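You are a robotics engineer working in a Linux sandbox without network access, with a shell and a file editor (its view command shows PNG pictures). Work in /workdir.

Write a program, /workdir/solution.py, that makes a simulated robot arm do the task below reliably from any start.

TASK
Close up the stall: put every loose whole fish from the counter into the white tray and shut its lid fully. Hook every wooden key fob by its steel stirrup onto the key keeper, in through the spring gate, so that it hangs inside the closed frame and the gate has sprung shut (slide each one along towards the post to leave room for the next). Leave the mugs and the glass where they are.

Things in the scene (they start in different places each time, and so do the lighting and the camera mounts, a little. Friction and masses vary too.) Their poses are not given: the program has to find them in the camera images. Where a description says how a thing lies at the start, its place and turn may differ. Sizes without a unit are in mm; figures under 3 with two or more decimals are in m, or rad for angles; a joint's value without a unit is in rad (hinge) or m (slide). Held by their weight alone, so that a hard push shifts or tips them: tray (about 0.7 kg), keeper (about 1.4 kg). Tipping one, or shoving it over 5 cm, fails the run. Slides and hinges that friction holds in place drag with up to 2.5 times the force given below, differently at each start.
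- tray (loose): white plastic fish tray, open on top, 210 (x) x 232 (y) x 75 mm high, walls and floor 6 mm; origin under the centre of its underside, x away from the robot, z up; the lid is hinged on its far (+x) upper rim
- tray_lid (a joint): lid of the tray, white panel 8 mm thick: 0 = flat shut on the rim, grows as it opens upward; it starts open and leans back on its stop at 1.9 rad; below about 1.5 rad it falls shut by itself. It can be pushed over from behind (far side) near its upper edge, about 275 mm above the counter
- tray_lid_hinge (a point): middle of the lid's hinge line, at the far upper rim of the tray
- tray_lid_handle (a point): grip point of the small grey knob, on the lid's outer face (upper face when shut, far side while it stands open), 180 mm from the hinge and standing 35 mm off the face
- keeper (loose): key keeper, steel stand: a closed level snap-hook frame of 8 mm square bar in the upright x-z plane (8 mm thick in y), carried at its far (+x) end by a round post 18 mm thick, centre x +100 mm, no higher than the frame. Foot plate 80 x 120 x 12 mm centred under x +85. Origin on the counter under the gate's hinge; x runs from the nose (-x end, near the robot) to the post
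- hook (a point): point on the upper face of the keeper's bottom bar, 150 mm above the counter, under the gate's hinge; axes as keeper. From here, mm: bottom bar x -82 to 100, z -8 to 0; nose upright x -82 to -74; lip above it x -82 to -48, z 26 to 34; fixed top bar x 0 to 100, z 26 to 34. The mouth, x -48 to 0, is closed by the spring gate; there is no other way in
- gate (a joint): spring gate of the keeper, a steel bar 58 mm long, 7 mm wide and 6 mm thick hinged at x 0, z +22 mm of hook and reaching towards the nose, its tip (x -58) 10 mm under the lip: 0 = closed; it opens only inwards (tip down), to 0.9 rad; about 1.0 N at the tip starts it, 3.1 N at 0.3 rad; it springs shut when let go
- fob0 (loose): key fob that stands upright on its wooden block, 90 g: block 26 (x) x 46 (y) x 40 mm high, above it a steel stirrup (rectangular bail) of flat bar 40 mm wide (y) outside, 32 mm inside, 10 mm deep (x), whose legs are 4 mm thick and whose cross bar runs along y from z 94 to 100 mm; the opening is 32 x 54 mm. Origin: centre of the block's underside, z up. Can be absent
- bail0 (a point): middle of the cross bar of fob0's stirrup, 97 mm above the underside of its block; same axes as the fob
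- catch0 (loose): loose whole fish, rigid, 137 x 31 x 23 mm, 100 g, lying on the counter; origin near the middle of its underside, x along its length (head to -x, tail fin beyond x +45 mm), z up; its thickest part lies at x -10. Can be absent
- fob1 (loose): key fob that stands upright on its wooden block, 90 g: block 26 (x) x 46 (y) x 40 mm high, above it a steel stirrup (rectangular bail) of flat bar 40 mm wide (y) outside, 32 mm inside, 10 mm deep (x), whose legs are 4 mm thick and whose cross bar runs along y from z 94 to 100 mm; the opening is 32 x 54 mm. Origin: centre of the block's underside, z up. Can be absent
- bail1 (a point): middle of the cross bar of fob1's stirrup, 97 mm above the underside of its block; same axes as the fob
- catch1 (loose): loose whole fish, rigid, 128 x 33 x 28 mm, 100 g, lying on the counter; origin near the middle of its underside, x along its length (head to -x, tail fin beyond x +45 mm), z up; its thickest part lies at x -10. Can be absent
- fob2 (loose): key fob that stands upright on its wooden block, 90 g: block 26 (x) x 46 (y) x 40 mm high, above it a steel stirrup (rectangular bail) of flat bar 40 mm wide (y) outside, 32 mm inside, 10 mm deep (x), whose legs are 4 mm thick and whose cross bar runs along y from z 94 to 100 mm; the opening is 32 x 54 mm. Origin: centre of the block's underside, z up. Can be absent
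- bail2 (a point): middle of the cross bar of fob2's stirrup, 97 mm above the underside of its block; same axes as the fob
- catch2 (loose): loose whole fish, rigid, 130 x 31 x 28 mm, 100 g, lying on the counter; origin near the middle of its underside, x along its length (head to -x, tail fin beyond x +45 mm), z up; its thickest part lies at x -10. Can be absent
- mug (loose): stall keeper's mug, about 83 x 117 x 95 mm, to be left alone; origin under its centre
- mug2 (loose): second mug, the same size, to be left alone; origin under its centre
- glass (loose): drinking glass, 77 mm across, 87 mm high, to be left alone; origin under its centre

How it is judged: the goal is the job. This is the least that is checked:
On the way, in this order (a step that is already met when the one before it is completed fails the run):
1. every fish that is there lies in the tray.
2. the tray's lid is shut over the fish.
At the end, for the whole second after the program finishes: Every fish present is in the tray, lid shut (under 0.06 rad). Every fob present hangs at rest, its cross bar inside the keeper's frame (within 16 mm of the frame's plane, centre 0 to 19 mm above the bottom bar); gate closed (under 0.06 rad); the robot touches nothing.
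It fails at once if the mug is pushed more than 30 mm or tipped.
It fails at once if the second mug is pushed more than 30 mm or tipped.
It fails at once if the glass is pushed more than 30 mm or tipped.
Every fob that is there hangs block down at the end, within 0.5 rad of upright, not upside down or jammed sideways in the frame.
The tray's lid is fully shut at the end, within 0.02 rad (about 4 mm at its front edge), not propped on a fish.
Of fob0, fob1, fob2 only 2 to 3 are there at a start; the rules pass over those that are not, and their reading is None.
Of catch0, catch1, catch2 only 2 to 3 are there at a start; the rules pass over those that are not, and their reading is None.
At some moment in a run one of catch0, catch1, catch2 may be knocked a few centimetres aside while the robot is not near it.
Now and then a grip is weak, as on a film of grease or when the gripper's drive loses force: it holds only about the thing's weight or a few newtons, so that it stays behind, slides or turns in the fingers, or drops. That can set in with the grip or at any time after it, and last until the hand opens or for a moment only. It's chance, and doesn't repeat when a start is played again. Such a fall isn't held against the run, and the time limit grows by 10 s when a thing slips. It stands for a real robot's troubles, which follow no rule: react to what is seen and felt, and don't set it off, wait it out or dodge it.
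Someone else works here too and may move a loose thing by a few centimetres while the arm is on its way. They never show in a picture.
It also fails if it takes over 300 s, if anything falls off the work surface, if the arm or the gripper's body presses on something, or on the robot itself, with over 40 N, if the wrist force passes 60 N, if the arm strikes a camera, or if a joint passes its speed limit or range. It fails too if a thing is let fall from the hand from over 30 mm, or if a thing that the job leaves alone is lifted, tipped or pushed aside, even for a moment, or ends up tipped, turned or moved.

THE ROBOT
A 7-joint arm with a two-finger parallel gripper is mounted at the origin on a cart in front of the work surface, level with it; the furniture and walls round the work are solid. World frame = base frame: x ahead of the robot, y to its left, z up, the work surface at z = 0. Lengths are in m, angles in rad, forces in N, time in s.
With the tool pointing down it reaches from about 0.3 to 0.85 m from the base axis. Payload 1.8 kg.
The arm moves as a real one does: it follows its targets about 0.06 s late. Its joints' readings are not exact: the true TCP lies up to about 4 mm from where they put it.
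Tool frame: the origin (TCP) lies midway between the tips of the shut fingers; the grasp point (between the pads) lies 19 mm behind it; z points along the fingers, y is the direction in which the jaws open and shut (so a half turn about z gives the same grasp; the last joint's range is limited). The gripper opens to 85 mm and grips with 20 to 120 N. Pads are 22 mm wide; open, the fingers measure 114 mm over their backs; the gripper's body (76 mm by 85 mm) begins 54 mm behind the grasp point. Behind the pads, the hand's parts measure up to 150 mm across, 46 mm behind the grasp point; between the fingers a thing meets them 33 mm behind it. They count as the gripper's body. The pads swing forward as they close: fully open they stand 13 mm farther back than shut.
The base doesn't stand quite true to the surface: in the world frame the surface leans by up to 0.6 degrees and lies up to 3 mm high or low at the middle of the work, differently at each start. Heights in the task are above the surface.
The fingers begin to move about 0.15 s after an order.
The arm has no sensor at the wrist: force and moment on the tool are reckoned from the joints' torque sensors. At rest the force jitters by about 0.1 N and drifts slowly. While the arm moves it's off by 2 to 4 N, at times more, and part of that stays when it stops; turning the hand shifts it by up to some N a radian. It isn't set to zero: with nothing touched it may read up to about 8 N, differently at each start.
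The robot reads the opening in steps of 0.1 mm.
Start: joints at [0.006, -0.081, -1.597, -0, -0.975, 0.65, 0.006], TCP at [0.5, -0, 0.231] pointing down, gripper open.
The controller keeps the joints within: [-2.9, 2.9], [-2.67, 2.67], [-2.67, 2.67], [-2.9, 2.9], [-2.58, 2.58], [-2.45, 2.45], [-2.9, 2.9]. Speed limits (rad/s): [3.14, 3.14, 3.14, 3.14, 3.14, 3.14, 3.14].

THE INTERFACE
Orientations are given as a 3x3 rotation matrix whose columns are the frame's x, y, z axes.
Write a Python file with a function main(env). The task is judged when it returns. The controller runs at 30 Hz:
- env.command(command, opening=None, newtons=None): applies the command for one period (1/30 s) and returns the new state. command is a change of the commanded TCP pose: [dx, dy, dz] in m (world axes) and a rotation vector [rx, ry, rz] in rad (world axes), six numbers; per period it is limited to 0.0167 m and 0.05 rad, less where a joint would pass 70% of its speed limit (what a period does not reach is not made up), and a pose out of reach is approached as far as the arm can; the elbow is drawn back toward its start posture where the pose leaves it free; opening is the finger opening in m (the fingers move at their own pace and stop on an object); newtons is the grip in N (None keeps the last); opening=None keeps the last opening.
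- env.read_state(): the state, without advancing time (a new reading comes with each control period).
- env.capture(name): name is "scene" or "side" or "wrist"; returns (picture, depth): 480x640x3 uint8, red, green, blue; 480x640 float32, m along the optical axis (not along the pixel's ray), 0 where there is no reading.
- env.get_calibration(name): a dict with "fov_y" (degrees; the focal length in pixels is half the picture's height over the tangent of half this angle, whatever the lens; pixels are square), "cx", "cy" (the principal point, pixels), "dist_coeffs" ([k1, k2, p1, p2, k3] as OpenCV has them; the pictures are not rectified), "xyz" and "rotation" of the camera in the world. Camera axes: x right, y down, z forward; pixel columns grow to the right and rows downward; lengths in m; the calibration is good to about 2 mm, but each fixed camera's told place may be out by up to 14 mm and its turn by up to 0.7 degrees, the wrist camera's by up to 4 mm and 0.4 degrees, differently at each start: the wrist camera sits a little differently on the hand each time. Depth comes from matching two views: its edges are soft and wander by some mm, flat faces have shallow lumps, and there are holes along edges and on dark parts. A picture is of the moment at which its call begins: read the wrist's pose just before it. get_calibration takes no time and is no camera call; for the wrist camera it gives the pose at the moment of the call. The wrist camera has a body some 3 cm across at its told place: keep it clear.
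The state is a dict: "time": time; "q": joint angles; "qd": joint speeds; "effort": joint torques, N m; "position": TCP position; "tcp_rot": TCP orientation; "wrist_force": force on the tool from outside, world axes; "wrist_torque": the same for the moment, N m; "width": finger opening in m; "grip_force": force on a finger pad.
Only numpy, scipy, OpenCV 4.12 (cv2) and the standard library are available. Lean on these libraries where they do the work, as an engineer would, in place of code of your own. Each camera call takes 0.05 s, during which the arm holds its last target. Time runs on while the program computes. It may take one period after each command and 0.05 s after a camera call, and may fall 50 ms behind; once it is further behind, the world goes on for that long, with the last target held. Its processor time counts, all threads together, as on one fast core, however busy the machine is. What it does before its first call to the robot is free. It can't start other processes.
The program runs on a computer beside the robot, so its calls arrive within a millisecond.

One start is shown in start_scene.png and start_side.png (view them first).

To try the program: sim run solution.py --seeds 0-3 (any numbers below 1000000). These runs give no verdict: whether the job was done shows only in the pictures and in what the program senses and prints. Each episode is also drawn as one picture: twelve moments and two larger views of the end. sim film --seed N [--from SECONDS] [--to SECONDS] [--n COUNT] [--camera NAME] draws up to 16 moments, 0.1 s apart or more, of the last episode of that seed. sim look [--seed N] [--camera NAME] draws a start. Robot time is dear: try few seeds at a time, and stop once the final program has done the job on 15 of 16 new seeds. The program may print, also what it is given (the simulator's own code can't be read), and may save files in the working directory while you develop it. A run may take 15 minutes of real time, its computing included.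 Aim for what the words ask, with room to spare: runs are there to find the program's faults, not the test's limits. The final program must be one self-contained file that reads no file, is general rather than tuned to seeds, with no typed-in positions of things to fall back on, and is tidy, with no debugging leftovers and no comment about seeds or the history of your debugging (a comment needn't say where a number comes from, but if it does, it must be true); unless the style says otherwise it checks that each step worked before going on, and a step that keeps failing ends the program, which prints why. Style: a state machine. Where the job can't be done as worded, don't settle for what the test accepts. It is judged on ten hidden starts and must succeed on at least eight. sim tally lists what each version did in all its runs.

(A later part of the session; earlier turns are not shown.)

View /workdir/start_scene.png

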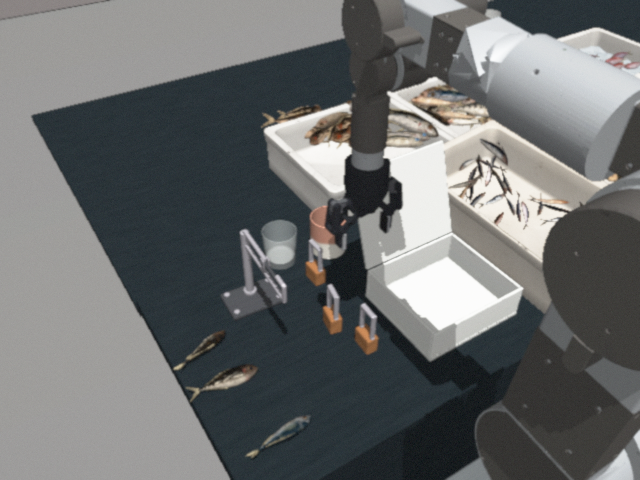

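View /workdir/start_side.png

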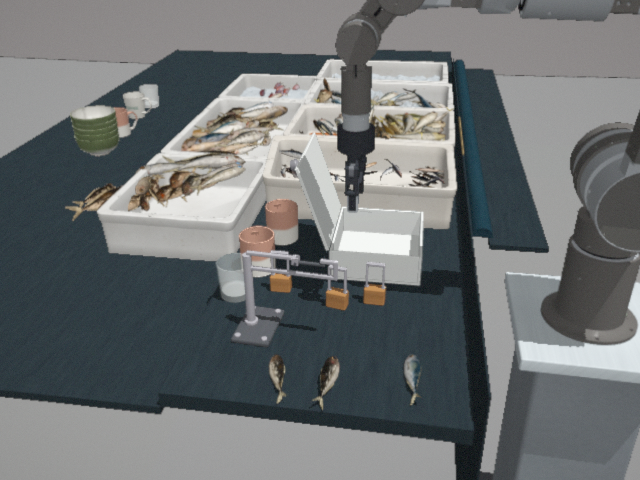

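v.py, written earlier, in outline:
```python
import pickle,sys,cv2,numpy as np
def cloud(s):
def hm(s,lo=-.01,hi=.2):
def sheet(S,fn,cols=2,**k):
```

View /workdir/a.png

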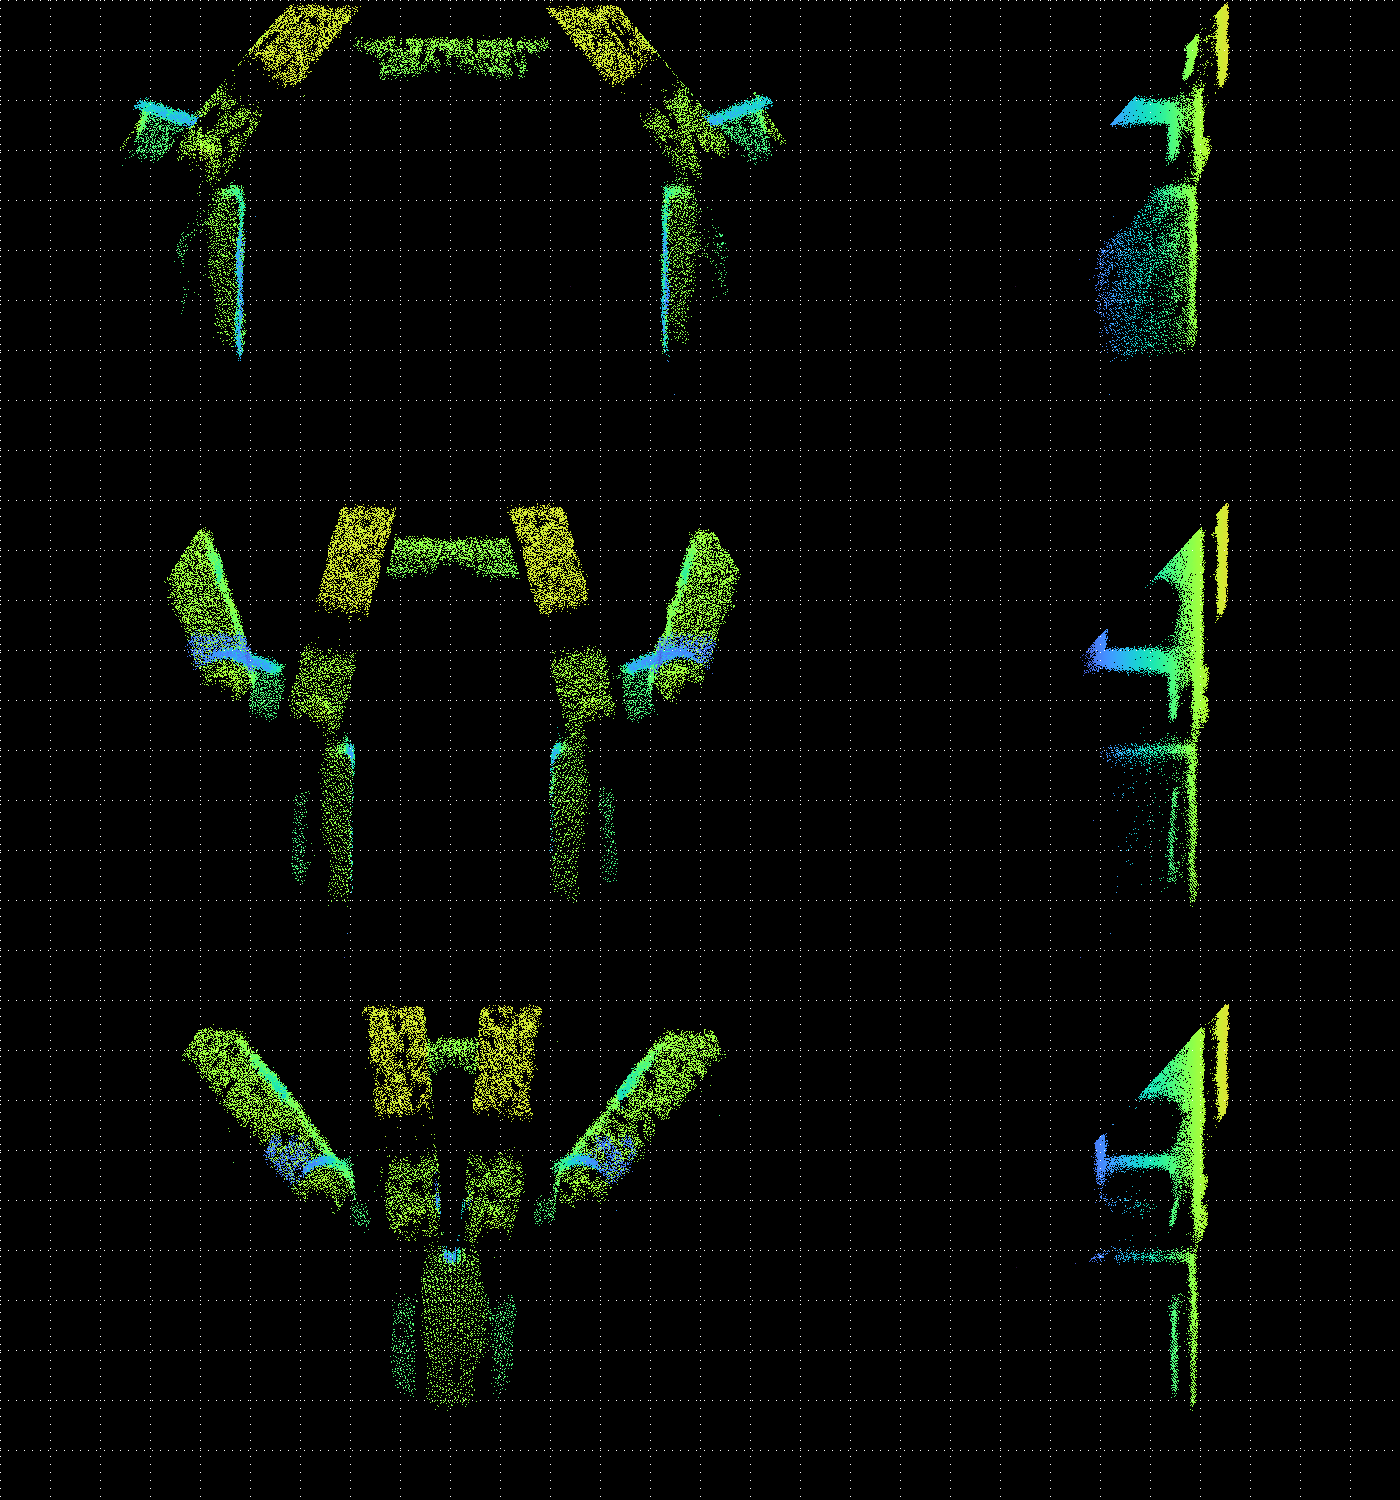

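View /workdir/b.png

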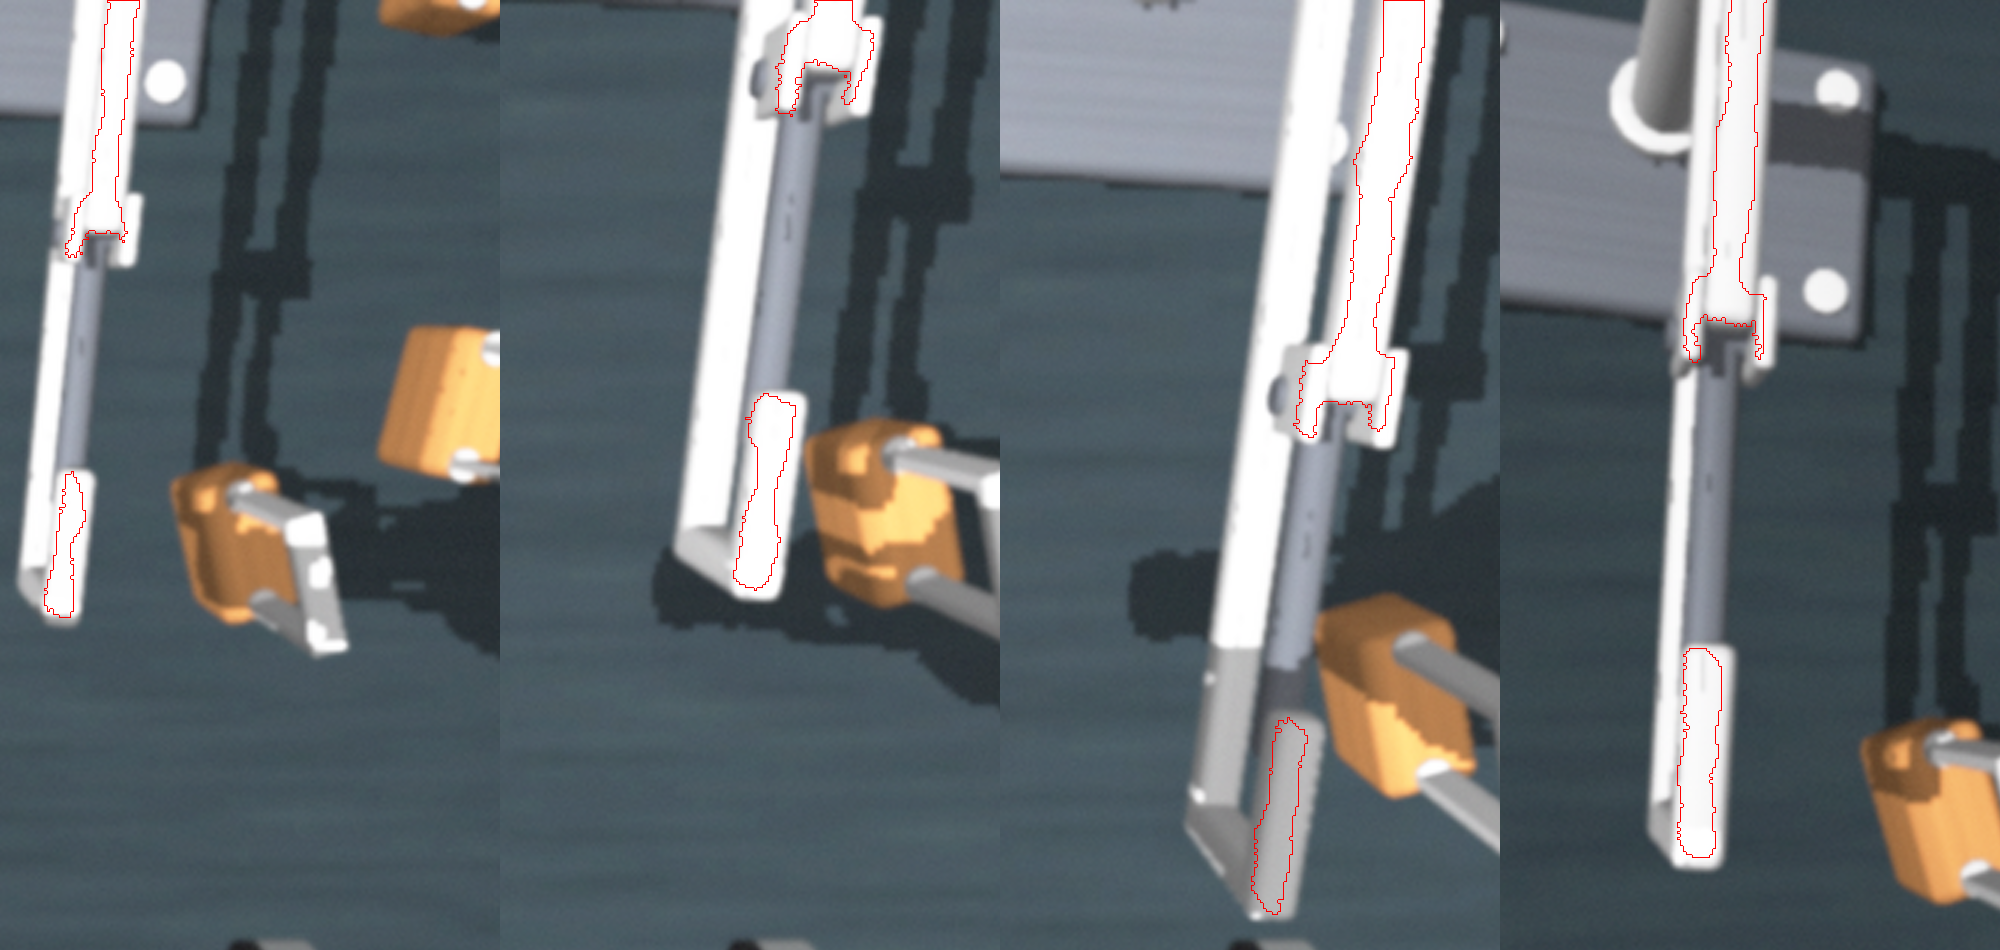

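```bash
cd /workdir; cat > ex2.py <<'E'
import numpy as np, pickle, time
from scipy.spatial.transform import Rotation as Ro
np.set_printoptions(precision=4,suppress=True)
def main(env):
    R0=np.diag([1.,-1,-1]);P=[np.array([.5,0,.231]),R0]
    shots=[]
    def shot(n='wrist'):
        st=env.read_state();c=env.get_calibration(n);im,d=env.capture(n);shots.append(dict(n=n,st=st,c=c,im=im,d=d))
    def go(p,R=None,op=None,v=.35):
        R=P[1] if R is None else R
        dp=np.array(p)-P[0];dr=Ro.from_matrix(R@P[1].T).as_rotvec()
        n=int(max(np.linalg.norm(dp)/v,np.linalg.norm(dr)/1.4)*30*1.5)+3
        u=np.linspace(0,1,n+1);u=u*u*(3-2*u)
        for k in np.diff(u): env.command(np.r_[dp*k,dr*k],op)
        P[0]=np.array(p,float);P[1]=R
        E=[]
        for i in range(9): s=env.command(np.zeros(6));E.append(np.linalg.norm(s['position']-P[0]))
        print(round(s['time'],2),P[0],s['position']-P[0],np.round(np.array(E)*1e3,1))
    Z=lambda a:Ro.from_euler('z',a).as_matrix()
    go([.48,-.08,.38]);shot()
    go([.62,.15,.38]);shot()
    go([.44,.2,.38]);shot()
    go([.45,.17,.26],Z(np.pi/2)@R0);shot()
    go([.45,.17,.26],Z(-np.pi/2+.001)@R0);shot()
    go([.45,.17,.26],R0,op=.04);shot()
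    go([.31,.17,.26],R0,op=0);shot()
    go([.31,.17,.02]);shot();f0=env.read_state()['wrist_force'][2];L=[]
    for i in range(120):
        s=env.command([0,0,-.0003,0,0,0]);P[0][2]-=.0003;L.append([P[0][2],s['position'][2],s['wrist_force'][2]-f0])
        if s['wrist_force'][2]-f0>12:break
    L=np.array(L);print(L[::10]);print(L[-8:]);shot()
    go([.31,.17,.02])
    pickle.dump(shots,open('d/ex2_%d.pkl'%int(env.get_calibration('side')['cx']*1000),'wb'));print(env.get_calibration('side')['cx'])
E
time sim run ex2.py --seeds 1,3,5,6; ls d
```

```text
seed 1: ran (18.46 s, 0.11 s of it while the program computed)
  peaks (forces smoothed over 0.04 s; joint_speed as a share of its limit): {'wrist_N': 12.36, 'joint_speed': 0.44}
  printed:
    1.1 [ 0.48 -0.08  0.38] [0.001  0.0001 0.0031] [6.6 6.3 4.7 3.4 3.  3.3 3.7 3.7 3.3]
    2.73 [0.62 0.15 0.38] [-0.0005 -0.0003 -0.0026] [7.4 6.4 5.1 3.9 3.6 3.9 3.9 3.5 2.7]
    3.98 [0.44 0.2  0.38] [0.0007 0.0001 0.0027] [7.7 6.9 5.8 4.7 4.2 4.1 3.9 3.4 2.8]
    6.1 [0.45 0.17 0.26] [-0.0011 -0.     -0.001 ] [4.2 3.8 3.3 2.9 2.6 2.3 2.  1.7 1.5]
    9.88 [0.45 0.17 0.26] [-0.0001 -0.0003  0.    ] [0.8 0.6 0.6 0.6 0.7 0.8 0.7 0.5 0.3]
    12.0 [0.45 0.17 0.26] [ 0.0002 -0.0002  0.001 ] [0.9 0.9 0.9 0.9 1.  1.  1.  1.  1. ]
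    13.05 [0.31 0.17 0.26] [ 0.0011 -0.0001  0.0019] [5.2 4.9 4.6 3.9 3.3 3.5 3.4 2.7 2.2]
    14.5 [0.31 0.17 0.02] [-0.0009 -0.0005 -0.0008] [3.5 3.2 2.2 1.2 1.3 2.3 2.7 2.  1.3]
    [[ 0.0197  0.0187  0.3109]
     [ 0.0167  0.019   0.8204]
     [ 0.0137  0.0158 -0.5449]
     [ 0.0107  0.0116  0.2201]
     [ 0.0077  0.0085  0.4553]
     [ 0.0047  0.0055  2.6587]
     [ 0.0017  0.0033 12.0837]]
    [[ 0.0038  0.0046  1.7105]
     [ 0.0035  0.0043  1.795 ]
     [ 0.0032  0.004   2.9767]
     [ 0.0029  0.0037  2.1637]
     [ 0.0026  0.0034  1.4355]
     [ 0.0023  0.0034  3.0285]
     [ 0.002   0.0033  7.5618]
     [ 0.0017  0.0033 12.0837]]
    17.1 [0.31 0.17 0.02] [ 0.0005  0.0004 -0.0005] [9.4 3.9 1.7 1.5 1.  1.8 1.7 0.8 0.8]
    314.47553237906556
seed 3: ran (19.27 s, 0.12 s of it while the program computed)
  peaks (forces smoothed over 0.04 s; joint_speed as a share of its limit): {'wrist_N': 14.29, 'joint_speed': 0.44}; upsets: ['catch0 was moved 25 mm at 5.7 s']
  printed:
    1.1 [ 0.48 -0.08  0.38] [-0.0002  0.0004  0.0007] [3.2 3.3 2.2 1.2 0.6 0.6 0.9 1.  0.8]
    2.8 [0.62 0.15 0.38] [-0.0002 -0.0002 -0.0021] [5.9 5.1 4.  3.2 3.1 3.4 3.5 3.  2.1]
    4.05 [0.44 0.2  0.38] [0.0007 0.     0.0026] [7.5 6.7 5.6 4.5 4.  4.  3.8 3.3 2.7]
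    6.17 [0.45 0.17 0.26] [-0.0011 -0.0001 -0.001 ] [4.1 3.8 3.3 2.9 2.6 2.2 2.  1.7 1.5]
    9.95 [0.45 0.17 0.26] [-0.0001 -0.0004 -0.0001] [0.8 0.7 0.6 0.7 0.7 0.8 0.8 0.6 0.4]
    12.07 [0.45 0.17 0.26] [0.0001 0.     0.0011] [0.7 0.7 0.8 1.  1.1 1.1 1.1 1.1 1.1]
    13.12 [0.31 0.17 0.26] [ 0.0011 -0.0002  0.0019] [5.2 5.  4.6 3.9 3.3 3.5 3.4 2.7 2.2]
    14.57 [0.31 0.17 0.02] [-0.0008 -0.0005 -0.0008] [3.5 3.1 2.1 1.1 1.2 2.2 2.7 1.9 1.2]
    [[ 0.0197  0.0188  0.5079]
     [ 0.0167  0.019   1.376 ]
     [ 0.0137  0.0157  3.5002]
     [ 0.0107  0.0116  4.5567]
     [ 0.0077  0.0085  4.934 ]
     [ 0.0047  0.0055  3.8993]
     [ 0.0017  0.0025  2.5237]
     [-0.0013 -0.0005  2.654 ]
     [-0.0043 -0.0034  7.9637]]
    [[-0.0031 -0.0023  3.6795]
     [-0.0034 -0.0026  4.6022]
     [-0.0037 -0.0029  3.5838]
     [-0.004  -0.0032  3.6482]
     [-0.0043 -0.0034  7.9637]
     [-0.0046 -0.0034 11.5852]
     [-0.0049 -0.0034 11.0293]
     [-0.0052 -0.0034 15.2691]]
    17.97 [0.31 0.17 0.02] [ 0.      0.0004 -0.0007] [7.8 2.3 3.3 2.5 1.5 2.4 2.1 0.9 0.8]
    314.47553237906556
seed 5: ran (18.6 s, 0.05 s of it while the program computed)
  peaks (forces smoothed over 0.04 s; joint_speed as a share of its limit): {'wrist_N': 12.88, 'joint_speed': 0.44}
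  printed:
    1.1 [ 0.48 -0.08  0.38] [0.001  0.0001 0.0031] [6.5 6.2 4.7 3.4 3.  3.3 3.7 3.7 3.3]
    2.73 [0.62 0.15 0.38] [-0.0005 -0.0003 -0.0026] [7.4 6.4 5.1 4.  3.7 3.9 3.9 3.5 2.7]
    3.98 [0.44 0.2  0.38] [0.0008 0.     0.0027] [7.7 6.9 5.8 4.7 4.2 4.1 3.9 3.4 2.8]
    6.1 [0.45 0.17 0.26] [-0.0011 -0.0001 -0.001 ] [4.1 3.8 3.3 2.9 2.6 2.3 2.  1.7 1.5]
    9.88 [0.45 0.17 0.26] [-0.0001 -0.0004 -0.0001] [0.8 0.7 0.6 0.7 0.7 0.8 0.8 0.6 0.4]
    12.0 [0.45 0.17 0.26] [0.0001 0.     0.001 ] [0.9 0.9 0.9 0.9 0.9 1.  1.  1.  1. ]
    13.05 [0.31 0.17 0.26] [ 0.0011 -0.0001  0.0019] [5.2 4.9 4.6 3.9 3.3 3.5 3.4 2.7 2.2]
    14.5 [0.31 0.17 0.02] [-0.0008 -0.0005 -0.0008] [3.5 3.2 2.2 1.1 1.2 2.3 2.7 1.9 1.2]
    [[ 0.0197  0.0188 -1.6104]
     [ 0.0167  0.019   1.7837]
     [ 0.0137  0.0157  2.2496]
     [ 0.0107  0.0116  0.348 ]
     [ 0.0077  0.0085  1.9001]
     [ 0.0047  0.0055 -0.3528]
     [ 0.0017  0.0025  2.0252]]
    [[ 0.002   0.0028  1.5638]
     [ 0.0017  0.0025  2.0252]
     [ 0.0014  0.0022  1.8397]
     [ 0.0011  0.0019  3.0052]
     [ 0.0008  0.0016  7.0915]
     [ 0.0005  0.0016  3.1918]
     [ 0.0002  0.0016  7.8685]
     [-0.0001  0.0015 12.9992]]
    17.3 [0.31 0.17 0.02] [ 0.0009  0.0007 -0.0001] [9.8 3.6 2.1 1.9 0.8 1.7 1.4 0.6 1.2]
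    314.47553237906556
seed 6: ran (18.2 s, 0.08 s of it while the program computed)
  peaks (forces smoothed over 0.04 s; joint_speed as a share of its limit): {'wrist_N': 15.33, 'joint_speed': 0.44}
  printed:
    1.1 [ 0.48 -0.08  0.38] [-0.0002  0.0003  0.0007] [3.3 3.4 2.3 1.2 0.7 0.6 0.9 1.  0.8]
    2.77 [0.62 0.15 0.38] [-0.0002 -0.0002 -0.0021] [5.9 5.1 4.  3.2 3.1 3.4 3.5 3.  2.1]
    4.02 [0.44 0.2  0.38] [0.0007 0.     0.0026] [7.5 6.7 5.6 4.5 4.  4.  3.8 3.3 2.7]
    6.13 [0.45 0.17 0.26] [-0.0011 -0.     -0.001 ] [4.2 3.8 3.3 2.9 2.6 2.3 2.  1.7 1.5]
    9.92 [0.45 0.17 0.26] [-0.0001 -0.0003  0.    ] [0.8 0.6 0.6 0.7 0.7 0.8 0.7 0.5 0.3]
    12.03 [0.45 0.17 0.26] [ 0.0002 -0.0002  0.001 ] [0.9 0.9 0.9 0.9 1.  1.  1.  1.  1. ]
    13.08 [0.31 0.17 0.26] [ 0.0011 -0.0001  0.0019] [5.2 4.9 4.6 3.9 3.3 3.5 3.4 2.7 2.2]
    14.53 [0.31 0.17 0.02] [-0.0008 -0.0005 -0.0008] [3.5 3.2 2.2 1.2 1.3 2.3 2.7 2.  1.3]
    [[ 0.0197  0.0187  1.4196]
     [ 0.0167  0.019  -0.42  ]
     [ 0.0137  0.0158 -0.1369]
     [ 0.0107  0.0116  0.6944]
     [ 0.0077  0.0085 -0.6129]
     [ 0.0047  0.0058  5.0856]]
    [[ 0.0059  0.0067  2.0824]
     [ 0.0056  0.0064  1.9783]
     [ 0.0053  0.0061  1.3131]
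     [ 0.005   0.0058  9.7713]
     [ 0.0047  0.0058  5.0856]
     [ 0.0044  0.0058  6.5888]
     [ 0.0041  0.0058  9.5878]
     [ 0.0038  0.0058 12.3038]]
    16.9 [0.31 0.17 0.02] [-0.0004 -0.0001 -0.0013] [9.  4.6 1.8 1.4 1.6 2.3 2.3 1.7 1.4]
    314.47553237906556
seed 1 drawn, picture: /workdir/pics/film_5_1.png
seed 3 drawn, picture: /workdir/pics/film_5_3.png
seed 5 drawn, picture: /workdir/pics/film_5_5.png
seed 6 drawn, picture: /workdir/pics/film_5_6.png
4 run
ex1_202730.pkl
ex2_314475.pkl

real	1m3.079s
user	0m0.064s
sys	0m0.021s
```

```bash
cd /workdir; rm d/ex2*; sed -i "s/int(env.get_calibration('side')\['cx'\]\*1000)/int(env.get_calibration('side')['xyz'][0]*1e5)/; s/\['cx'\])$/['xyz'])/; s/print(L\[::10\]);print(L\[-8:\]);//; /print(round/d" ex2.py; sim run ex2.py --seeds 1,3,5,6 | grep -v drawn; ls d
cat > an.py <<'E'
from v import *
import glob
np.set_printoptions(precision=2,suppress=True,linewidth=200)
def pts(s):
  d=s['d'];rng=cv2.dilate(d,np.ones((3,3)))-cv2.erode(np.where(d>0,d,9).astype('f4'),np.ones((3,3)))
  return cloud(s)[(d>0)&(rng<.03*d)]
for f in sorted(glob.glob('d/ex2*')):
  S=pickle.load(open(f,'rb'));print(f)
  s=S[0];R=s['st']['tcp_rot'];print(' told',1e3*R.T@(s['c']['xyz']-s['st']['position']))
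  for k in (0,1,2,3,4,5,6):
    s=S[k];P=pts(s);T=(P-s['st']['position'])@s['st']['tcp_rot']*1e3;w=s['st']['width']*500
    T=T[(T[:,2]<10)&(abs(T[:,0])<50)];z0=-13 if w>40 else -2
    face=T[(abs(abs(T[:,1])-w-3)<2)&(T[:,2]>z0-30)&(T[:,2]<z0-12)&(T[:,0]>3)]
    inn=T[(T[:,2]>z0-30)&(T[:,2]<z0-12)&(abs(T[:,0])<4)&(abs(abs(T[:,1])-w)<6)]
    led=T[(abs(abs(T[:,1])-w-(14 if w>40 else 20))<2.5)&(abs(T[:,0]+2)<4)&(abs(T[:,2]-z0+55)<10)]
    pad=T[(abs(abs(T[:,1])-w-2)<4)&(T[:,0]>-6)&(T[:,2]>z0-30)]
    K=P[(P[:,2]>.177)&(P[:,2]<.195)&(P[:,1]>.1)&(P[:,1]<.3)&(P[:,0]>.37)]
    print(' ',k,'w %.1f face x %.2f'%(w,np.median(face[:,0])),'y %.2f'%((np.median(inn[inn[:,1]>0,1])+np.median(inn[inn[:,1]<0,1]))/2),'ledge %.2f'%np.median(led[:,2]),len(led),'tip %.2f'%np.percentile(pad[:,2],99.5),'lip',np.median(K[K[:,0]<np.percentile(K[:,0],2)+.04],0)*1e3 if len(K) else 0)
  s=S[7];P=pts(s);G=P[(abs(P[:,0]-.33)<.02)&(abs(P[:,1]-.17)<.03)&(P[:,2]<.012)]
  print(' ground seen %.2f touched %.2f'%(1e3*np.median(G[:,2]),1e3*S[8]['st']['position'][2]))
E
python3 an.py 2>/dev/null
```

```text
seed 1: ran (18.38 s)
  peaks (forces smoothed over 0.04 s; joint_speed as a share of its limit): {'wrist_N': 14.82, 'joint_speed': 0.44}
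  printed:
    [0.3674 1.1864 0.8066]
seed 3: ran (19.15 s)
  peaks (forces smoothed over 0.04 s; joint_speed as a share of its limit): {'wrist_N': 14.28, 'joint_speed': 0.44}; upsets: ['catch0 was moved 25 mm at 5.6 s']
  printed:
    [0.3344 1.1846 0.7987]
seed 5: ran (18.58 s)
  peaks (forces smoothed over 0.04 s; joint_speed as a share of its limit): {'wrist_N': 15.29, 'joint_speed': 0.44}
  printed:
    [0.3674 1.1681 0.8048]
seed 6: ran (18.12 s)
  peaks (forces smoothed over 0.04 s; joint_speed as a share of its limit): {'wrist_N': 15.35, 'joint_speed': 0.44}
  printed:
    [0.3483 1.1828 0.818 ]
4 run
ex1_202730.pkl
ex2_33440.pkl
ex2_34827.pkl
ex2_36738.pkl
ex2_36740.pkl
d/ex2_33440.pkl
 told [  66.77    1.11 -143.72]
  0 w 42.7 face x 11.62 y 0.35 ledge -69.34 1340 tip -20.76 lip [465.04 160.44 183.62]
  1 w 42.7 face x 11.71 y 0.43 ledge -69.29 1280 tip -21.01 lip [472.68 162.22 183.42]
  2 w 42.7 face x 11.78 y 0.39 ledge -69.27 1210 tip -21.43 lip [469.83 165.61 183.95]
  3 w 42.7 face x 11.63 y 0.35 ledge -69.30 1499 tip -21.10 lip [468.71 166.52 184.64]
  4 w 42.7 face x 11.69 y 0.46 ledge -69.25 1530 tip -20.80 lip [469.1  162.3  184.81]
  5 w 20.0 face x 11.48 y 0.24 ledge -59.95 1419 tip -11.85 lip [469.33 164.78 184.68]
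  6 w 0.0 face x 11.69 y nan ledge nan 0 tip -10.50 lip 0
 ground seen -0.16 touched -3.42
d/ex2_34827.pkl
 told [  66.77    1.12 -143.72]
  0 w 42.7 face x 10.73 y 1.34 ledge -69.89 1171 tip -21.54 lip [463.47 163.61 181.51]
  1 w 42.7 face x 10.77 y 1.14 ledge -70.11 1241 tip -21.35 lip [490.74 165.77 188.14]
  2 w 42.7 face x 10.76 y 1.31 ledge -70.06 1311 tip -21.27 lip [486.76 169.19 189.88]
  3 w 42.7 face x 10.67 y 1.31 ledge -70.08 1262 tip -21.25 lip [487.64 171.69 191.54]
  4 w 42.7 face x 10.75 y 1.19 ledge -70.10 1310 tip -21.19 lip [484.44 168.42 191.61]
  5 w 20.0 face x 11.13 y 1.28 ledge -60.86 1611 tip -12.89 lip [487.87 169.58 191.67]
  6 w 0.0 face x 11.06 y nan ledge -60.71 13 tip -11.51 lip 0
 ground seen 9.48 touched 5.81
d/ex2_36738.pkl
 told [  66.77    1.11 -143.72]
  0 w 42.7 face x 8.90 y -2.46 ledge -67.92 1296 tip -18.89 lip 0
  1 w 42.7 face x 8.84 y -2.37 ledge -68.13 1460 tip -19.24 lip [461.86 184.27 185.17]
  2 w 42.7 face x 8.96 y -2.48 ledge -68.00 1456 tip -18.99 lip [461.44 187.54 185.92]
  3 w 42.7 face x 8.82 y -2.43 ledge -68.05 1577 tip -19.15 lip [459.8  184.78 186.89]
  4 w 42.7 face x 8.96 y -2.52 ledge -68.04 1552 tip -19.31 lip [465.01 184.24 186.84]
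  5 w 20.0 face x 9.25 y -2.63 ledge -59.17 968 tip -9.55 lip [464.86 186.7  187.  ]
  6 w 0.0 face x 9.65 y nan ledge -58.48 356 tip -9.12 lip 0
 ground seen 4.86 touched 3.28
d/ex2_36740.pkl
 told [  66.77    1.11 -143.73]
  0 w 42.7 face x 14.10 y 0.99 ledge -66.42 792 tip -18.40 lip [504.34 140.05 184.41]
  1 w 42.7 face x 14.31 y 0.80 ledge -66.45 888 tip -18.66 lip [508.66 142.48 184.55]
  2 w 42.7 face x 14.32 y 0.92 ledge -66.45 875 tip -18.32 lip [508.26 145.97 185.81]
  3 w 42.7 face x 14.34 y 0.99 ledge -66.42 1006 tip -18.02 lip [505.73 151.79 185.59]
  4 w 42.7 face x 14.32 y 0.92 ledge -66.40 1032 tip -18.04 lip [502.2  141.51 185.7 ]
  5 w 20.0 face x 14.43 y 1.16 ledge -57.29 1426 tip -9.62 lip [509.28 145.75 185.81]
  6 w 0.0 face x 14.40 y nan ledge nan 0 tip -8.08 lip 0
 ground seen 2.04 touched 1.53
```

```bash
cd /workdir; cat > solution.py <<'E'
"""Close up the stall: fish into the tray, lid shut, key fobs onto the keeper.

The job is a state machine (class Job). Everything is found with the wrist camera and
looked at again just before it is touched. A step that fails leads to RECOVER, which puts
down what is held and surveys the counter afresh; too many failures end the program.

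Lengths are in mm, in a frame levelled to the counter (z = height above it). A "stance" is
a tool pose with level jaws: (x, y, z, yaw, tilt), where yaw is the heading of the camera's
side of the hand and a positive tilt leans the hand towards that side.
"""
from collections import Counter, namedtuple
from enum import Enum, auto

import cv2
import numpy as np
from scipy import ndimage, sparse
from scipy.spatial.transform import Rotation

RATE = 30
TIME_LIMIT = 285
MAX_FAILURES = 5                        # of any one step

# The robot.
REACH = (315, 830)
MAX_TWIST = 2.5                         # tool yaw either side of the arm's own heading
FULL_OPEN = 85
PAD_FACE_X, KNUCKLE_Z = 9.1, -66.2      # landmarks on the open fingers, tool frame
SURVEY_STANCES = ((470, -90, 380, 0, 0), (640, 130, 380, 0, 0), (450, 210, 380, 0, 0))

# The tray; origin under its centre.
TRAY_HALF = np.array([105, 116])
TRAY_WALL, TRAY_RIM = 6, 75
LID_LENGTH, LID_THICKNESS, LID_OPEN = 210, 8, 1.9

# The keeper; origin at the hook point. Positions of a fob are those of its cross bar's middle.
HOOK_HEIGHT = 150
NOSE_X, LIP_END_X, POST_END_X = -82, -48, 109
FRAME_TOP, GATE_TOP = 34, 25
STAND_OFFS = (-160, -128, -104)         # x of the looks on the way to the nose
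THREAD_Z = 43                           # nose midway between cross bar and block
MOUTH_X, PRESSED_Z = -38, 19            # cross bar on the gate, just below the lip
LATCH_X, LATCH_Z = -67, 13              # between the nose and the gate's tip
SLIDE_Z, REST_Z = 8, 4.5
FIRST_SLOT, SLOT_PITCH = 68, 33

# The things to be moved.
BAR_HEIGHT = 97                         # cross bar above the fob's underside
BAR_GRIP_DEPTH = 17                     # cross bar behind the TCP
FISH_HEAD, FISH_TAIL, FISH_HALF_WIDTH = 60, 82, 16
FISH_VOLUME = 45e3                      # under a fish's upper face, as the camera sees it

# The map of the work area.
MAP_ORIGIN, MAP_SHAPE, CELL = np.array([200, -480]), (350, 480), 2
LAYER, MAP_TOP = 5, 300


class StepFailed(Exception):
    """A step did not have the effect it should have had."""


class Bump(StepFailed):
    """The hand met something it should not have."""


# ---------------------------------------------------------------- geometry

class Pose:
    """A rigid frame: rotation R and origin p."""

    def __init__(self, R, p):
        self.R, self.p = np.asarray(R, float), np.asarray(p, float)

    def __matmul__(self, other):
        return Pose(self.R @ other.R, self.outward(other.p))

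    def inverse(self):
        return Pose(self.R.T, -self.p @ self.R)

    def outward(self, points):
        return np.asarray(points) @ self.R.T + self.p

    def inward(self, points):
        return (np.asarray(points) - self.p) @ self.R

    @property
    def yaw(self):
        return np.arctan2(self.R[1, 0], self.R[0, 0])


def upright(x, y, z, yaw):
    return Pose(Rotation.from_euler("z", yaw).as_matrix(), (x, y, z))


def tool_pose(stance):
    return Pose(Rotation.from_euler("ZYX", (stance[3], stance[4], np.pi)).as_matrix(), stance[:3])


def wrap(angle):
    return (angle + np.pi) % (2 * np.pi) - np.pi


def raised(stance, height):
    return np.asarray(stance, float) + (0, 0, height, 0, 0)


def reachable(xy, yaw):
    radius = np.linalg.norm(xy, axis=-1)
    twist = yaw - np.arctan2(xy[..., 1], xy[..., 0])
    return (radius > REACH[0]) & (radius < REACH[1]) & (abs(twist) < MAX_TWIST)


def within(points, low, high):
    return np.all((points > low) & (points < high), axis=1)


def box(low, high, step=5):
    """Points that fill a box."""
    axes = [np.linspace(a, b, int(np.ceil((b - a) / step)) + 1) for a, b in zip(low, high)]
    return np.stack(np.meshgrid(*axes, indexing="ij"), -1).reshape(-1, len(axes))


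def ends(values, share=1):
    return np.percentile(values, (share, 100 - share))


def main_axis(xy, weights=None):
    """Heading of the longest extent of flat points, taken away from the robot."""
    axis = np.linalg.eigh(np.cov(xy.T, aweights=weights))[1][:, 1]
    return np.arctan2(*(axis if axis[0] > 0 else -axis)[::-1])


def fit_plane(points):
    """(a, b, c) of z = a x + b y + c, with outliers left out."""
    terms, keep = np.c_[points[:, :2], np.ones(len(points))], slice(None)
    for _ in range(5):
        plane = np.linalg.lstsq(terms[keep], points[keep, 2], rcond=None)[0]
        error = abs(terms @ plane - points[:, 2])
        keep = error <= 3 * np.median(error)
    return plane


def thinned(points, size):
    """Indices of one point from each cube of the given size."""
    cubes = np.floor(points / size).astype(np.int64)
    return np.unique(cubes @ 4096 ** np.arange(cubes.shape[1]), return_index=True)[1]


def underside(points):
    """The lowest point of each column: all that counts against a height map."""
    points = points[np.argsort(points[:, 2])]
    return points[thinned(points[:, :2], 5)]


def hand_shape(opening):
    """Points that fill the hand and its camera, in the tool frame."""
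    tip, inner = -13 * (opening / FULL_OPEN) ** 2.5, opening / 2
    half = np.vstack([box((-11, inner, tip - 6), (11, inner + 8, tip), 4),
                      box((-11, inner, tip - 42), (11, inner + 14, tip - 6), 4),
                      box((-14, inner, tip - 55), (14, inner + 30, tip - 42)),
                      box((-18, 0, -110), (18, min(inner + 38, 75), tip - 55)),
                      box((-38, 0, -280), (38, 43, -73), 8),
                      box((38, 0, -162), (85, 18, -126), 6)])
    return np.vstack([half, half * (1, -1, 1)])


FOB_SHAPE = np.vstack([box((-13, -23, -BAR_HEIGHT), (13, 23, 40 - BAR_HEIGHT), 4),
                       box((-5, -20, 40 - BAR_HEIGHT), (5, 20, 3), 4)])


# ---------------------------------------------------------------- the arm

class Arm:
    """Smooth, force-guarded moves, with a watch on what is held."""

    def __init__(self, env):
        self.env = env
        self.level = upright(0, 0, 0, 0)    # world frame to counter frame
        self.held_width = None
        self.wait(1)
        self.sent = self.pose()
        self.stance = np.r_[self.sent.p, self.sent.yaw, 0]

    def pose(self):
        state = self.env.read_state()
        return self.level @ Pose(state["tcp_rot"], np.multiply(state["position"], 1000))

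    def width(self):
        return self.env.read_state()["width"] * 1000

    def force(self):
        return np.array(self.env.read_state()["wrist_force"])

    def wait(self, seconds):
        for _ in range(round(seconds * RATE)):
            self.env.command(np.zeros(6))

    def send(self, stance):
        goal = self.level.inverse() @ tool_pose(stance)
        turn = Rotation.from_matrix(goal.R @ self.sent.R.T).as_rotvec()
        self.env.command(np.r_[(goal.p - self.sent.p) / 1000, turn])
        self.sent, self.stance = goal, stance

    def move(self, goal, speed=250, max_force=20):
        """Go straight to a stance. Backs off from a bump; stops if the load is lost."""
        start, change = self.stance, np.asarray(goal, float) - self.stance
        distance, angle = np.linalg.norm(change[:3]), np.linalg.norm(change[3:])
        seconds = max(distance / speed, angle / 0.8, np.sqrt(distance / 250), np.sqrt(angle))
        phase = np.linspace(0, 1, int(seconds * RATE) + 4)[1:]
        path = start + np.outer(phase - np.sin(2 * np.pi * phase) / (2 * np.pi) / 2
                                - (np.sin(2 * np.pi * phase) / (2 * np.pi)) / 2 * (angle < 0.3), change)
        rest, push = self.force(), np.zeros(3)
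        for k, stance in enumerate(path):
            self.send(stance)
            push += 0.5 * (self.force() - rest - push)
            if np.linalg.norm(push) > max_force:
                for back in path[max(k - 5, 0):k][::-1]:
                    self.send(back)
                raise Bump(f"the hand met something with {np.linalg.norm(push):.0f} N")
            if self.held_width is not None and self.width() < self.held_width - 8:
                self.held_width = None
                raise StepFailed("the load slipped out of the fingers")

    def settle(self, tolerance=1.0):
        """Wait until the arm has caught up with its target."""
        for tick in range(RATE):
            self.wait(1 / RATE)
            error = np.linalg.norm(self.pose().p - self.stance[:3])
            if tick >= 4 and error < tolerance:
                return
        if error > 10:
            self.sent = self.level.inverse() @ self.pose()
            self.stance = np.r_[self.pose().p, self.stance[3:]]
            raise StepFailed("the arm did not get to its target")

    def lower_onto(self, height):
        """Lower the TCP to a height, or until the load meets what is under it."""
        try:
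            self.move(np.r_[self.stance[:2], height, self.stance[3:]], speed=50, max_force=9)
        except Bump:
            pass
        self.settle(1.5)

    def start_fingers(self, opening, newtons=None):
        self.held_width = None
        self.env.command(np.zeros(6), opening / 1000, newtons)

    def fingers(self, opening, newtons=None):
        """Move the fingers and wait until they have stopped."""
        self.start_fingers(opening, newtons)
        self.wait(0.3)
        for _ in range(20):
            before = self.width()
            self.wait(0.1)
            if abs(self.width() - before) < 0.25:
                break

    def grip(self, least, most, newtons):
        self.fingers(0, newtons)
        if not least < self.width() < most:
            raise StepFailed(f"the fingers closed to {self.width():.0f} mm, not on the thing")
        self.held_width = self.width()


# ---------------------------------------------------------------- the camera

View = namedtuple("View", "points in_tool wood dark eye depth")


class Camera:
    """The wrist camera, as a source of coloured points in the counter frame."""

    def __init__(self, env, arm):
        self.env, self.arm = env, arm
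        self.offset = np.zeros(3)           # error of the told place, tool frame
        lens = env.get_calibration("wrist")
        self.focal = 240 / np.tan(np.radians(lens["fov_y"]) / 2)
        self.centre = np.array([lens["cx"], lens["cy"]])
        self.distortion = np.array(lens["dist_coeffs"])
        matrix = np.array([[self.focal, 0, lens["cx"]], [0, self.focal, lens["cy"]], [0, 0, 1]])
        pixels = np.dstack(np.meshgrid(np.arange(640.0), np.arange(480.0))).reshape(-1, 1, 2)
        flat = cv2.undistortPoints(pixels, matrix, self.distortion).reshape(480, 640, 2)
        self.rays = np.dstack([flat, np.ones((480, 640))])

    def look(self):
        tool, told = self.arm.pose(), self.env.get_calibration("wrist")
        picture, depth = self.env.capture("wrist")
        eye = self.arm.level @ Pose(told["rotation"], np.multiply(told["xyz"], 1000))
        eye.p -= tool.R @ self.offset
        depth, patch = depth * 1000, np.ones((3, 3))
        spread = cv2.dilate(depth, patch) - cv2.erode(np.where(depth > 0, depth, np.inf), patch)
        solid = (depth > 0) & (spread < 0.03 * depth)   # not smeared across an edge
        points = eye.outward(self.rays[solid] * depth[solid, None])
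        hue, saturation, value = cv2.cvtColor(picture, cv2.COLOR_RGB2HSV)[solid].T
        wood = (hue >= 8) & (hue <= 27) & (saturation > 135) & (value > 55)
        dark = (value < 125) & (hue > 60) & (hue < 125)
        return View(points, tool.inward(points), wood, dark, eye, depth)

    def calibrate(self):
        """Correct the camera's told place by where it sees the fully open fingers."""
        for _ in range(2):
            seen = self.look().in_tool
            folded = np.c_[seen[:, 0], abs(seen[:, 1]) - self.arm.width() / 2, seen[:, 2]]
            faces = seen[within(folded, (3, 1, -43), (25, 5, -25)), 0]
            knuckles = seen[within(folded, (-6, 11.5, -78), (2, 16.5, -58)), 2]
            pads = seen[within(folded, (-4, -6, -43), (4, 6, -25)), 1]
            left, right = pads[pads > 0], pads[pads < 0]
            if min(len(faces), len(knuckles), len(left), len(right)) < 30:
                raise StepFailed("the camera does not see the fingers")
            self.offset += (np.median(faces) - PAD_FACE_X, (np.median(left) + np.median(right)) / 2,
                            np.median(knuckles) - KNUCKLE_Z)

    def covers(self, view, points):
        """Which places the view shows: in the picture, with nothing in front of them."""
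        local = view.eye.inward(points)
        flat = local[:, :2] / np.maximum(local[:, 2:], 1)
        flat *= 1 + self.distortion[0] * np.minimum(np.sum(flat ** 2, 1, keepdims=True), 1)
        pixels = flat * self.focal + self.centre
        shown = within(pixels, (2, 2), (637, 477))
        column, row = pixels[shown].round().astype(int).T
        shown[shown] = cv2.dilate(view.depth, np.ones((5, 5)))[row, column] > local[shown, 2] - 5
        return shown


# ---------------------------------------------------------------- maps and free space

def cells(points):
    index = ((points[..., :2] - MAP_ORIGIN) / CELL).astype(int)
    return np.clip(index[..., 0], 0, MAP_SHAPE[0] - 1), np.clip(index[..., 1], 0, MAP_SHAPE[1] - 1)


def places(mask):
    return (np.argwhere(mask) + 0.5) * CELL + MAP_ORIGIN


def height_map(points):
    heights = np.zeros(MAP_SHAPE, np.float32)
    np.maximum.at(heights, cells(points), points[:, 2].astype(np.float32))
    return heights


def clusters(points, gap, least):
    """Groups of points that lie apart by about the gap or more, seen from above."""
    near = cv2.dilate((height_map(points) > 0).astype(np.uint8), np.ones((gap // CELL,) * 2))
    labels = cv2.connectedComponents(near)[1][cells(points)]
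    return [points[labels == k] for k in np.flatnonzero(np.bincount(labels, minlength=1) >= least)]


class FreeSpace:
    """Sideways distance to the nearest obstacle, at every place and height."""

    def __init__(self, obstacles):
        heights = height_map(obstacles)
        self.distance = np.stack([
            CELL * cv2.distanceTransform((heights <= max(z - 2, 0)).astype(np.uint8), cv2.DIST_L2, 3)
            for z in range(0, MAP_TOP + 1, LAYER)]).clip(max=100)

    def gaps(self, shape, positions):
        """Room round a shape (turned as it will be) with its origin at each position."""
        points = np.atleast_2d(positions)[:, None] + underside(shape)
        layers = np.clip(points[..., 2] / LAYER, 0, len(self.distance) - 1).astype(int)
        return self.distance[(layers, *cells(points))].min(1)

    def route(self, shape, start, goal, height, wariness):
        """Corners of a roomy level path, or None. wariness(xy) adds to the cost of a place."""
        step, roomy, least = 14, 24, 5
        axes = [MAP_ORIGIN[k] + np.arange(0, MAP_SHAPE[k] * CELL, step) for k in (0, 1)]
        grid = np.stack(np.meshgrid(*axes, indexing="ij"), -1)
        nodes = np.vstack([start, goal, grid[reachable(grid, np.arctan2(grid[..., 1], grid[..., 0]))]])

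        def cost(xy):
            gap = self.gaps(shape, np.c_[xy, np.full(len(xy), height)])
            return np.where(gap < least, np.inf, 1 + (np.maximum(roomy - gap, 0) / 8) ** 2 + wariness(xy))

        def worst(a, b):
            return cost(np.linspace(a, b, int(np.linalg.norm(b - a) / 7) + 2)).max()

        if not np.isfinite(cost(nodes[:2])).all():
            return None
        if worst(start, goal) <= cost(nodes[:2]).max():
            return [goal]
        costs = cost(nodes)
        i, j = spatial.cKDTree(nodes).query_pairs(1.5 * step, output_type="ndarray").T
        weights = (np.linalg.norm(nodes[i] - nodes[j], axis=1) + 1) * (costs[i] + costs[j])
        usable = np.isfinite(weights)
        graph = sparse.csr_matrix((weights[usable], (i[usable], j[usable])), (len(nodes),) * 2)
        onward = csgraph.dijkstra(graph, False, 1, return_predecessors=True)[1]
        if onward[0] < 0:
            return None
        path, corners = [0], []
        while path[-1] != 1:
            path.append(onward[path[-1]])
        while len(path) > 1:
            skip = next(k for k in range(len(path) - 1, 0, -1) if k == 1
                        or worst(nodes[path[0]], nodes[path[k]]) <= 1.2 * costs[path[:k + 1]].max())
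            corners.append(nodes[path[skip]])
            path = path[skip:]
        return corners


# ---------------------------------------------------------------- finding things

Fish = namedtuple("Fish", "pose top")               # pose: on the counter, x towards the tail
Fob = namedtuple("Fob", "pose standing")            # pose: at the middle of the cross bar


def find_tray(points, guess=None):
    """Pose of the open tray, by matching its rim and floor to the height map."""
    heights = height_map(points[points[:, 2] < TRAY_RIM + 8])
    rim = cv2.dilate((abs(heights - TRAY_RIM + 3) < 8).astype(np.float32), np.ones((2, 2)))
    floor = (abs(heights - TRAY_WALL) < 2.5).astype(np.float32)
    rim, floor = cv2.blur(rim, (3, 3)), cv2.dilate(floor, np.ones((3, 3)))
    span = 85
    offsets = box((-span * CELL, -span * CELL, 0), (span * CELL, span * CELL, 0), CELL)
    allowed = np.ones(MAP_SHAPE)
    if guess is not None:
        allowed = np.linalg.norm(places(allowed) - guess.p[:2], axis=1).reshape(MAP_SHAPE) < 70

    def match(yaw):
        outside = (abs(upright(0, 0, 0, yaw).inward(offsets)[:, :2]) - TRAY_HALF).max(1)
        score = 0
        for seen, part in ((rim, abs(outside + TRAY_WALL / 2) < 3), (floor, outside < -TRAY_WALL)):
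            pattern = (part / part.sum()).reshape(2 * span + 1, -1).astype(np.float32)
            score = score + cv2.filter2D(seen, -1, pattern, borderType=cv2.BORDER_CONSTANT)
        score = score * allowed
        return score.max(), *places(score == score.max())[0], 0, yaw

    coarse = np.arange(-0.6, 0.61, 0.06) if guess is None else guess.yaw + np.arange(-0.24, 0.25, 0.06)
    best = max(map(match, coarse))
    best = max(map(match, best[4] + np.arange(-0.03, 0.031, 0.015)))
    return upright(*best[1:]) if best[0] > 0.4 else None


def find_keeper(points, guess=None):
    """Pose of the hook point, from the top of the frame; a guess fills in what is not seen."""
    points = points[abs(points[:, 2] - HOOK_HEIGHT - FRAME_TOP) < 4]
    if guess is not None:
        points = points[within(guess.inward(points), (-150, -70, 0), (170, 70, 70))]
    groups = clusters(points, 70, 60)
    if not groups:
        return None
    top = max(groups, key=len)
    top = top[thinned(top[:, :2], 0.7)]
    yaw = main_axis(top[:, :2])
    if np.ptp(upright(0, 0, 0, yaw).inward(top)[:, 0]) < 75:
        if guess is None:
            return None
        yaw = guess.yaw
    line = upright(*np.median(top, 0), yaw)
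    along, across, _ = line.inward(top).T
    along = along[abs(across) < 5]
    if len(along) < 30:
        return None
    nose = np.sort(along)[5]
    lip = along[along < nose + 50]
    x = nose - NOSE_X - 1.5                 # the camera loses the very end against the counter
    if abs(np.ptp(ends(lip)) - (LIP_END_X - NOSE_X - 2)) < 4:
        x = ends(lip).mean() - (NOSE_X + LIP_END_X) / 2 - 0.5
    elif guess is not None and np.ptp(along) > 50:
        x = line.inward(guess.p)[0]
    return line @ upright(x, 0, -FRAME_TOP, 0)


def find_fish(points, around):
    """The fish among low points; around marks the bare counter, which must surround them."""
    heights = cv2.morphologyEx(height_map(points), cv2.MORPH_CLOSE, np.ones((2, 2)))
    heights[cv2.dilate((heights > 62).astype(np.uint8), np.ones((7, 7))) > 0] = 0
    found, blobs = [], [(heights > 0, 11)]
    while blobs:
        area, level = blobs.pop()
        labels, count = ndimage.label(ndimage.binary_opening(area & (heights > level)))
        for k in np.flatnonzero(np.bincount(labels.ravel())[1:] * CELL ** 2 > 450) + 1:
            blob = labels == k
            ring = (cv2.dilate(blob.astype(np.uint8), np.ones((21, 21))) > 0) & ~blob
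            if around[ring].mean() < 0.3:
                continue
            xy, z = places(blob), heights[blob]
            pose = upright(*np.average(xy, 0, z), 0, main_axis(xy, z))
            local = pose.inward(np.c_[xy, z])
            length, width, _ = np.ptp(local, axis=0)
            if width > 46 or length > 150:
                blobs.append((blob, level + 3))
            elif length > 45 and width > 10 and z.max() > 17:
                if np.average(local[:, 0] ** 3, weights=z) < 0:
                    pose = pose @ upright(0, 0, 0, np.pi)
                found.append(Fish(pose, np.percentile(z[abs(local[:, 0]) < 12], 95)))
    return found


def find_cross_bar(points):
    """Pose of a level cross bar from points on its upper face."""
    frame = upright(*np.median(points, 0), main_axis(points[:, :2]) - np.pi / 2)
    local = frame.inward(points)
    return frame @ upright(ends(local[:, 0], 3).mean(), ends(local[:, 1]).mean(), -3, 0)


def find_fobs(points, wood):
    """The fobs that stand or lie on the counter."""
    found = []
    for block in clusters(points[wood & (points[:, 2] > 16) & (points[:, 2] < 75)], 6, 60):
        face = block[block[:, 2] > np.percentile(block[:, 2], 90) - 7]
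        centre, size, angle = cv2.minAreaRect(face[:, :2].astype(np.float32))
        if not (14 < min(size) and 30 < max(size) < 60):
            continue
        others = points[~wood]
        distance = np.linalg.norm(others[:, :2] - centre, axis=1)
        bar = others[(distance < 30) & (abs(others[:, 2] - BAR_HEIGHT - 3) < 5)]
        if len(bar) > 12:
            found.append(Fob(find_cross_bar(bar), True))
            continue
        plane = fit_plane(face)
        normal = np.r_[-plane[:2], 1] / np.linalg.norm(np.r_[plane[:2], 1])
        depth = 23 if min(size) < 31 else 13
        middle = np.r_[centre, plane @ (*centre, 1)] - depth * normal
        best = 15, None
        for heading in np.radians(angle) + np.arange(4) * np.pi / 2:
            across = np.array([-np.sin(heading), np.cos(heading), 0])
            axis = np.cross(across, normal) / np.linalg.norm(np.cross(across, normal))
            frame = Pose(np.c_[np.cross(across, axis), across, axis], middle)
            stirrup = within(frame.inward(others[distance < 90]), (-depth, -23, 26), (-depth + 14, 23, 83))
            if stirrup.sum() > best[0]:
                best = stirrup.sum(), frame @ upright(0, 0, BAR_HEIGHT - 20, 0)
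        if best[1] is not None:
            found.append(Fob(best[1], False))
    return found


def bars_on_keeper(points, keeper):
    """(x, z) of the cross bars that reach out on either side of the keeper's frame."""
    local = keeper.inward(points)
    local[:, 1] = abs(local[:, 1])
    local = local[within(local, (NOSE_X - 5, 11.5, -2), (86, 24, 46))]
    local = local[np.argsort(local[:, 0])]
    bars = []
    for group in np.split(local, np.flatnonzero(np.diff(local[:, 0]) > 6) + 1):
        if len(group) >= 12:
            top = group[group[:, 2] > np.percentile(group[:, 2], 90) - 2.5]
            bars.append((ends(top[:, 0], 3).mean(), np.median(top[:, 2]) - 3))
    return bars


def gate_is_shut(points, keeper):
    local = keeper.inward(points)
    gate = local[within(local, (-45, -2.5, -15), (-28, 2.5, 40)), 2]
    return len(gate) > 10 and abs(np.median(gate) - GATE_TOP) < 2.5


def fob_in_hand(view):
    """Pose of the held fob's cross bar in the tool frame."""
    seen = view.in_tool
    folded = np.c_[seen[:, 0], abs(seen[:, 1]), seen[:, 2]]
    bar = seen[within(folded, (-16, 8, -48), (16, 16, 4))]
    block = seen[view.wood & within(folded, (-55, 0, 5), (55, 15, 75))]
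    if min(len(bar), len(block)) < 40:
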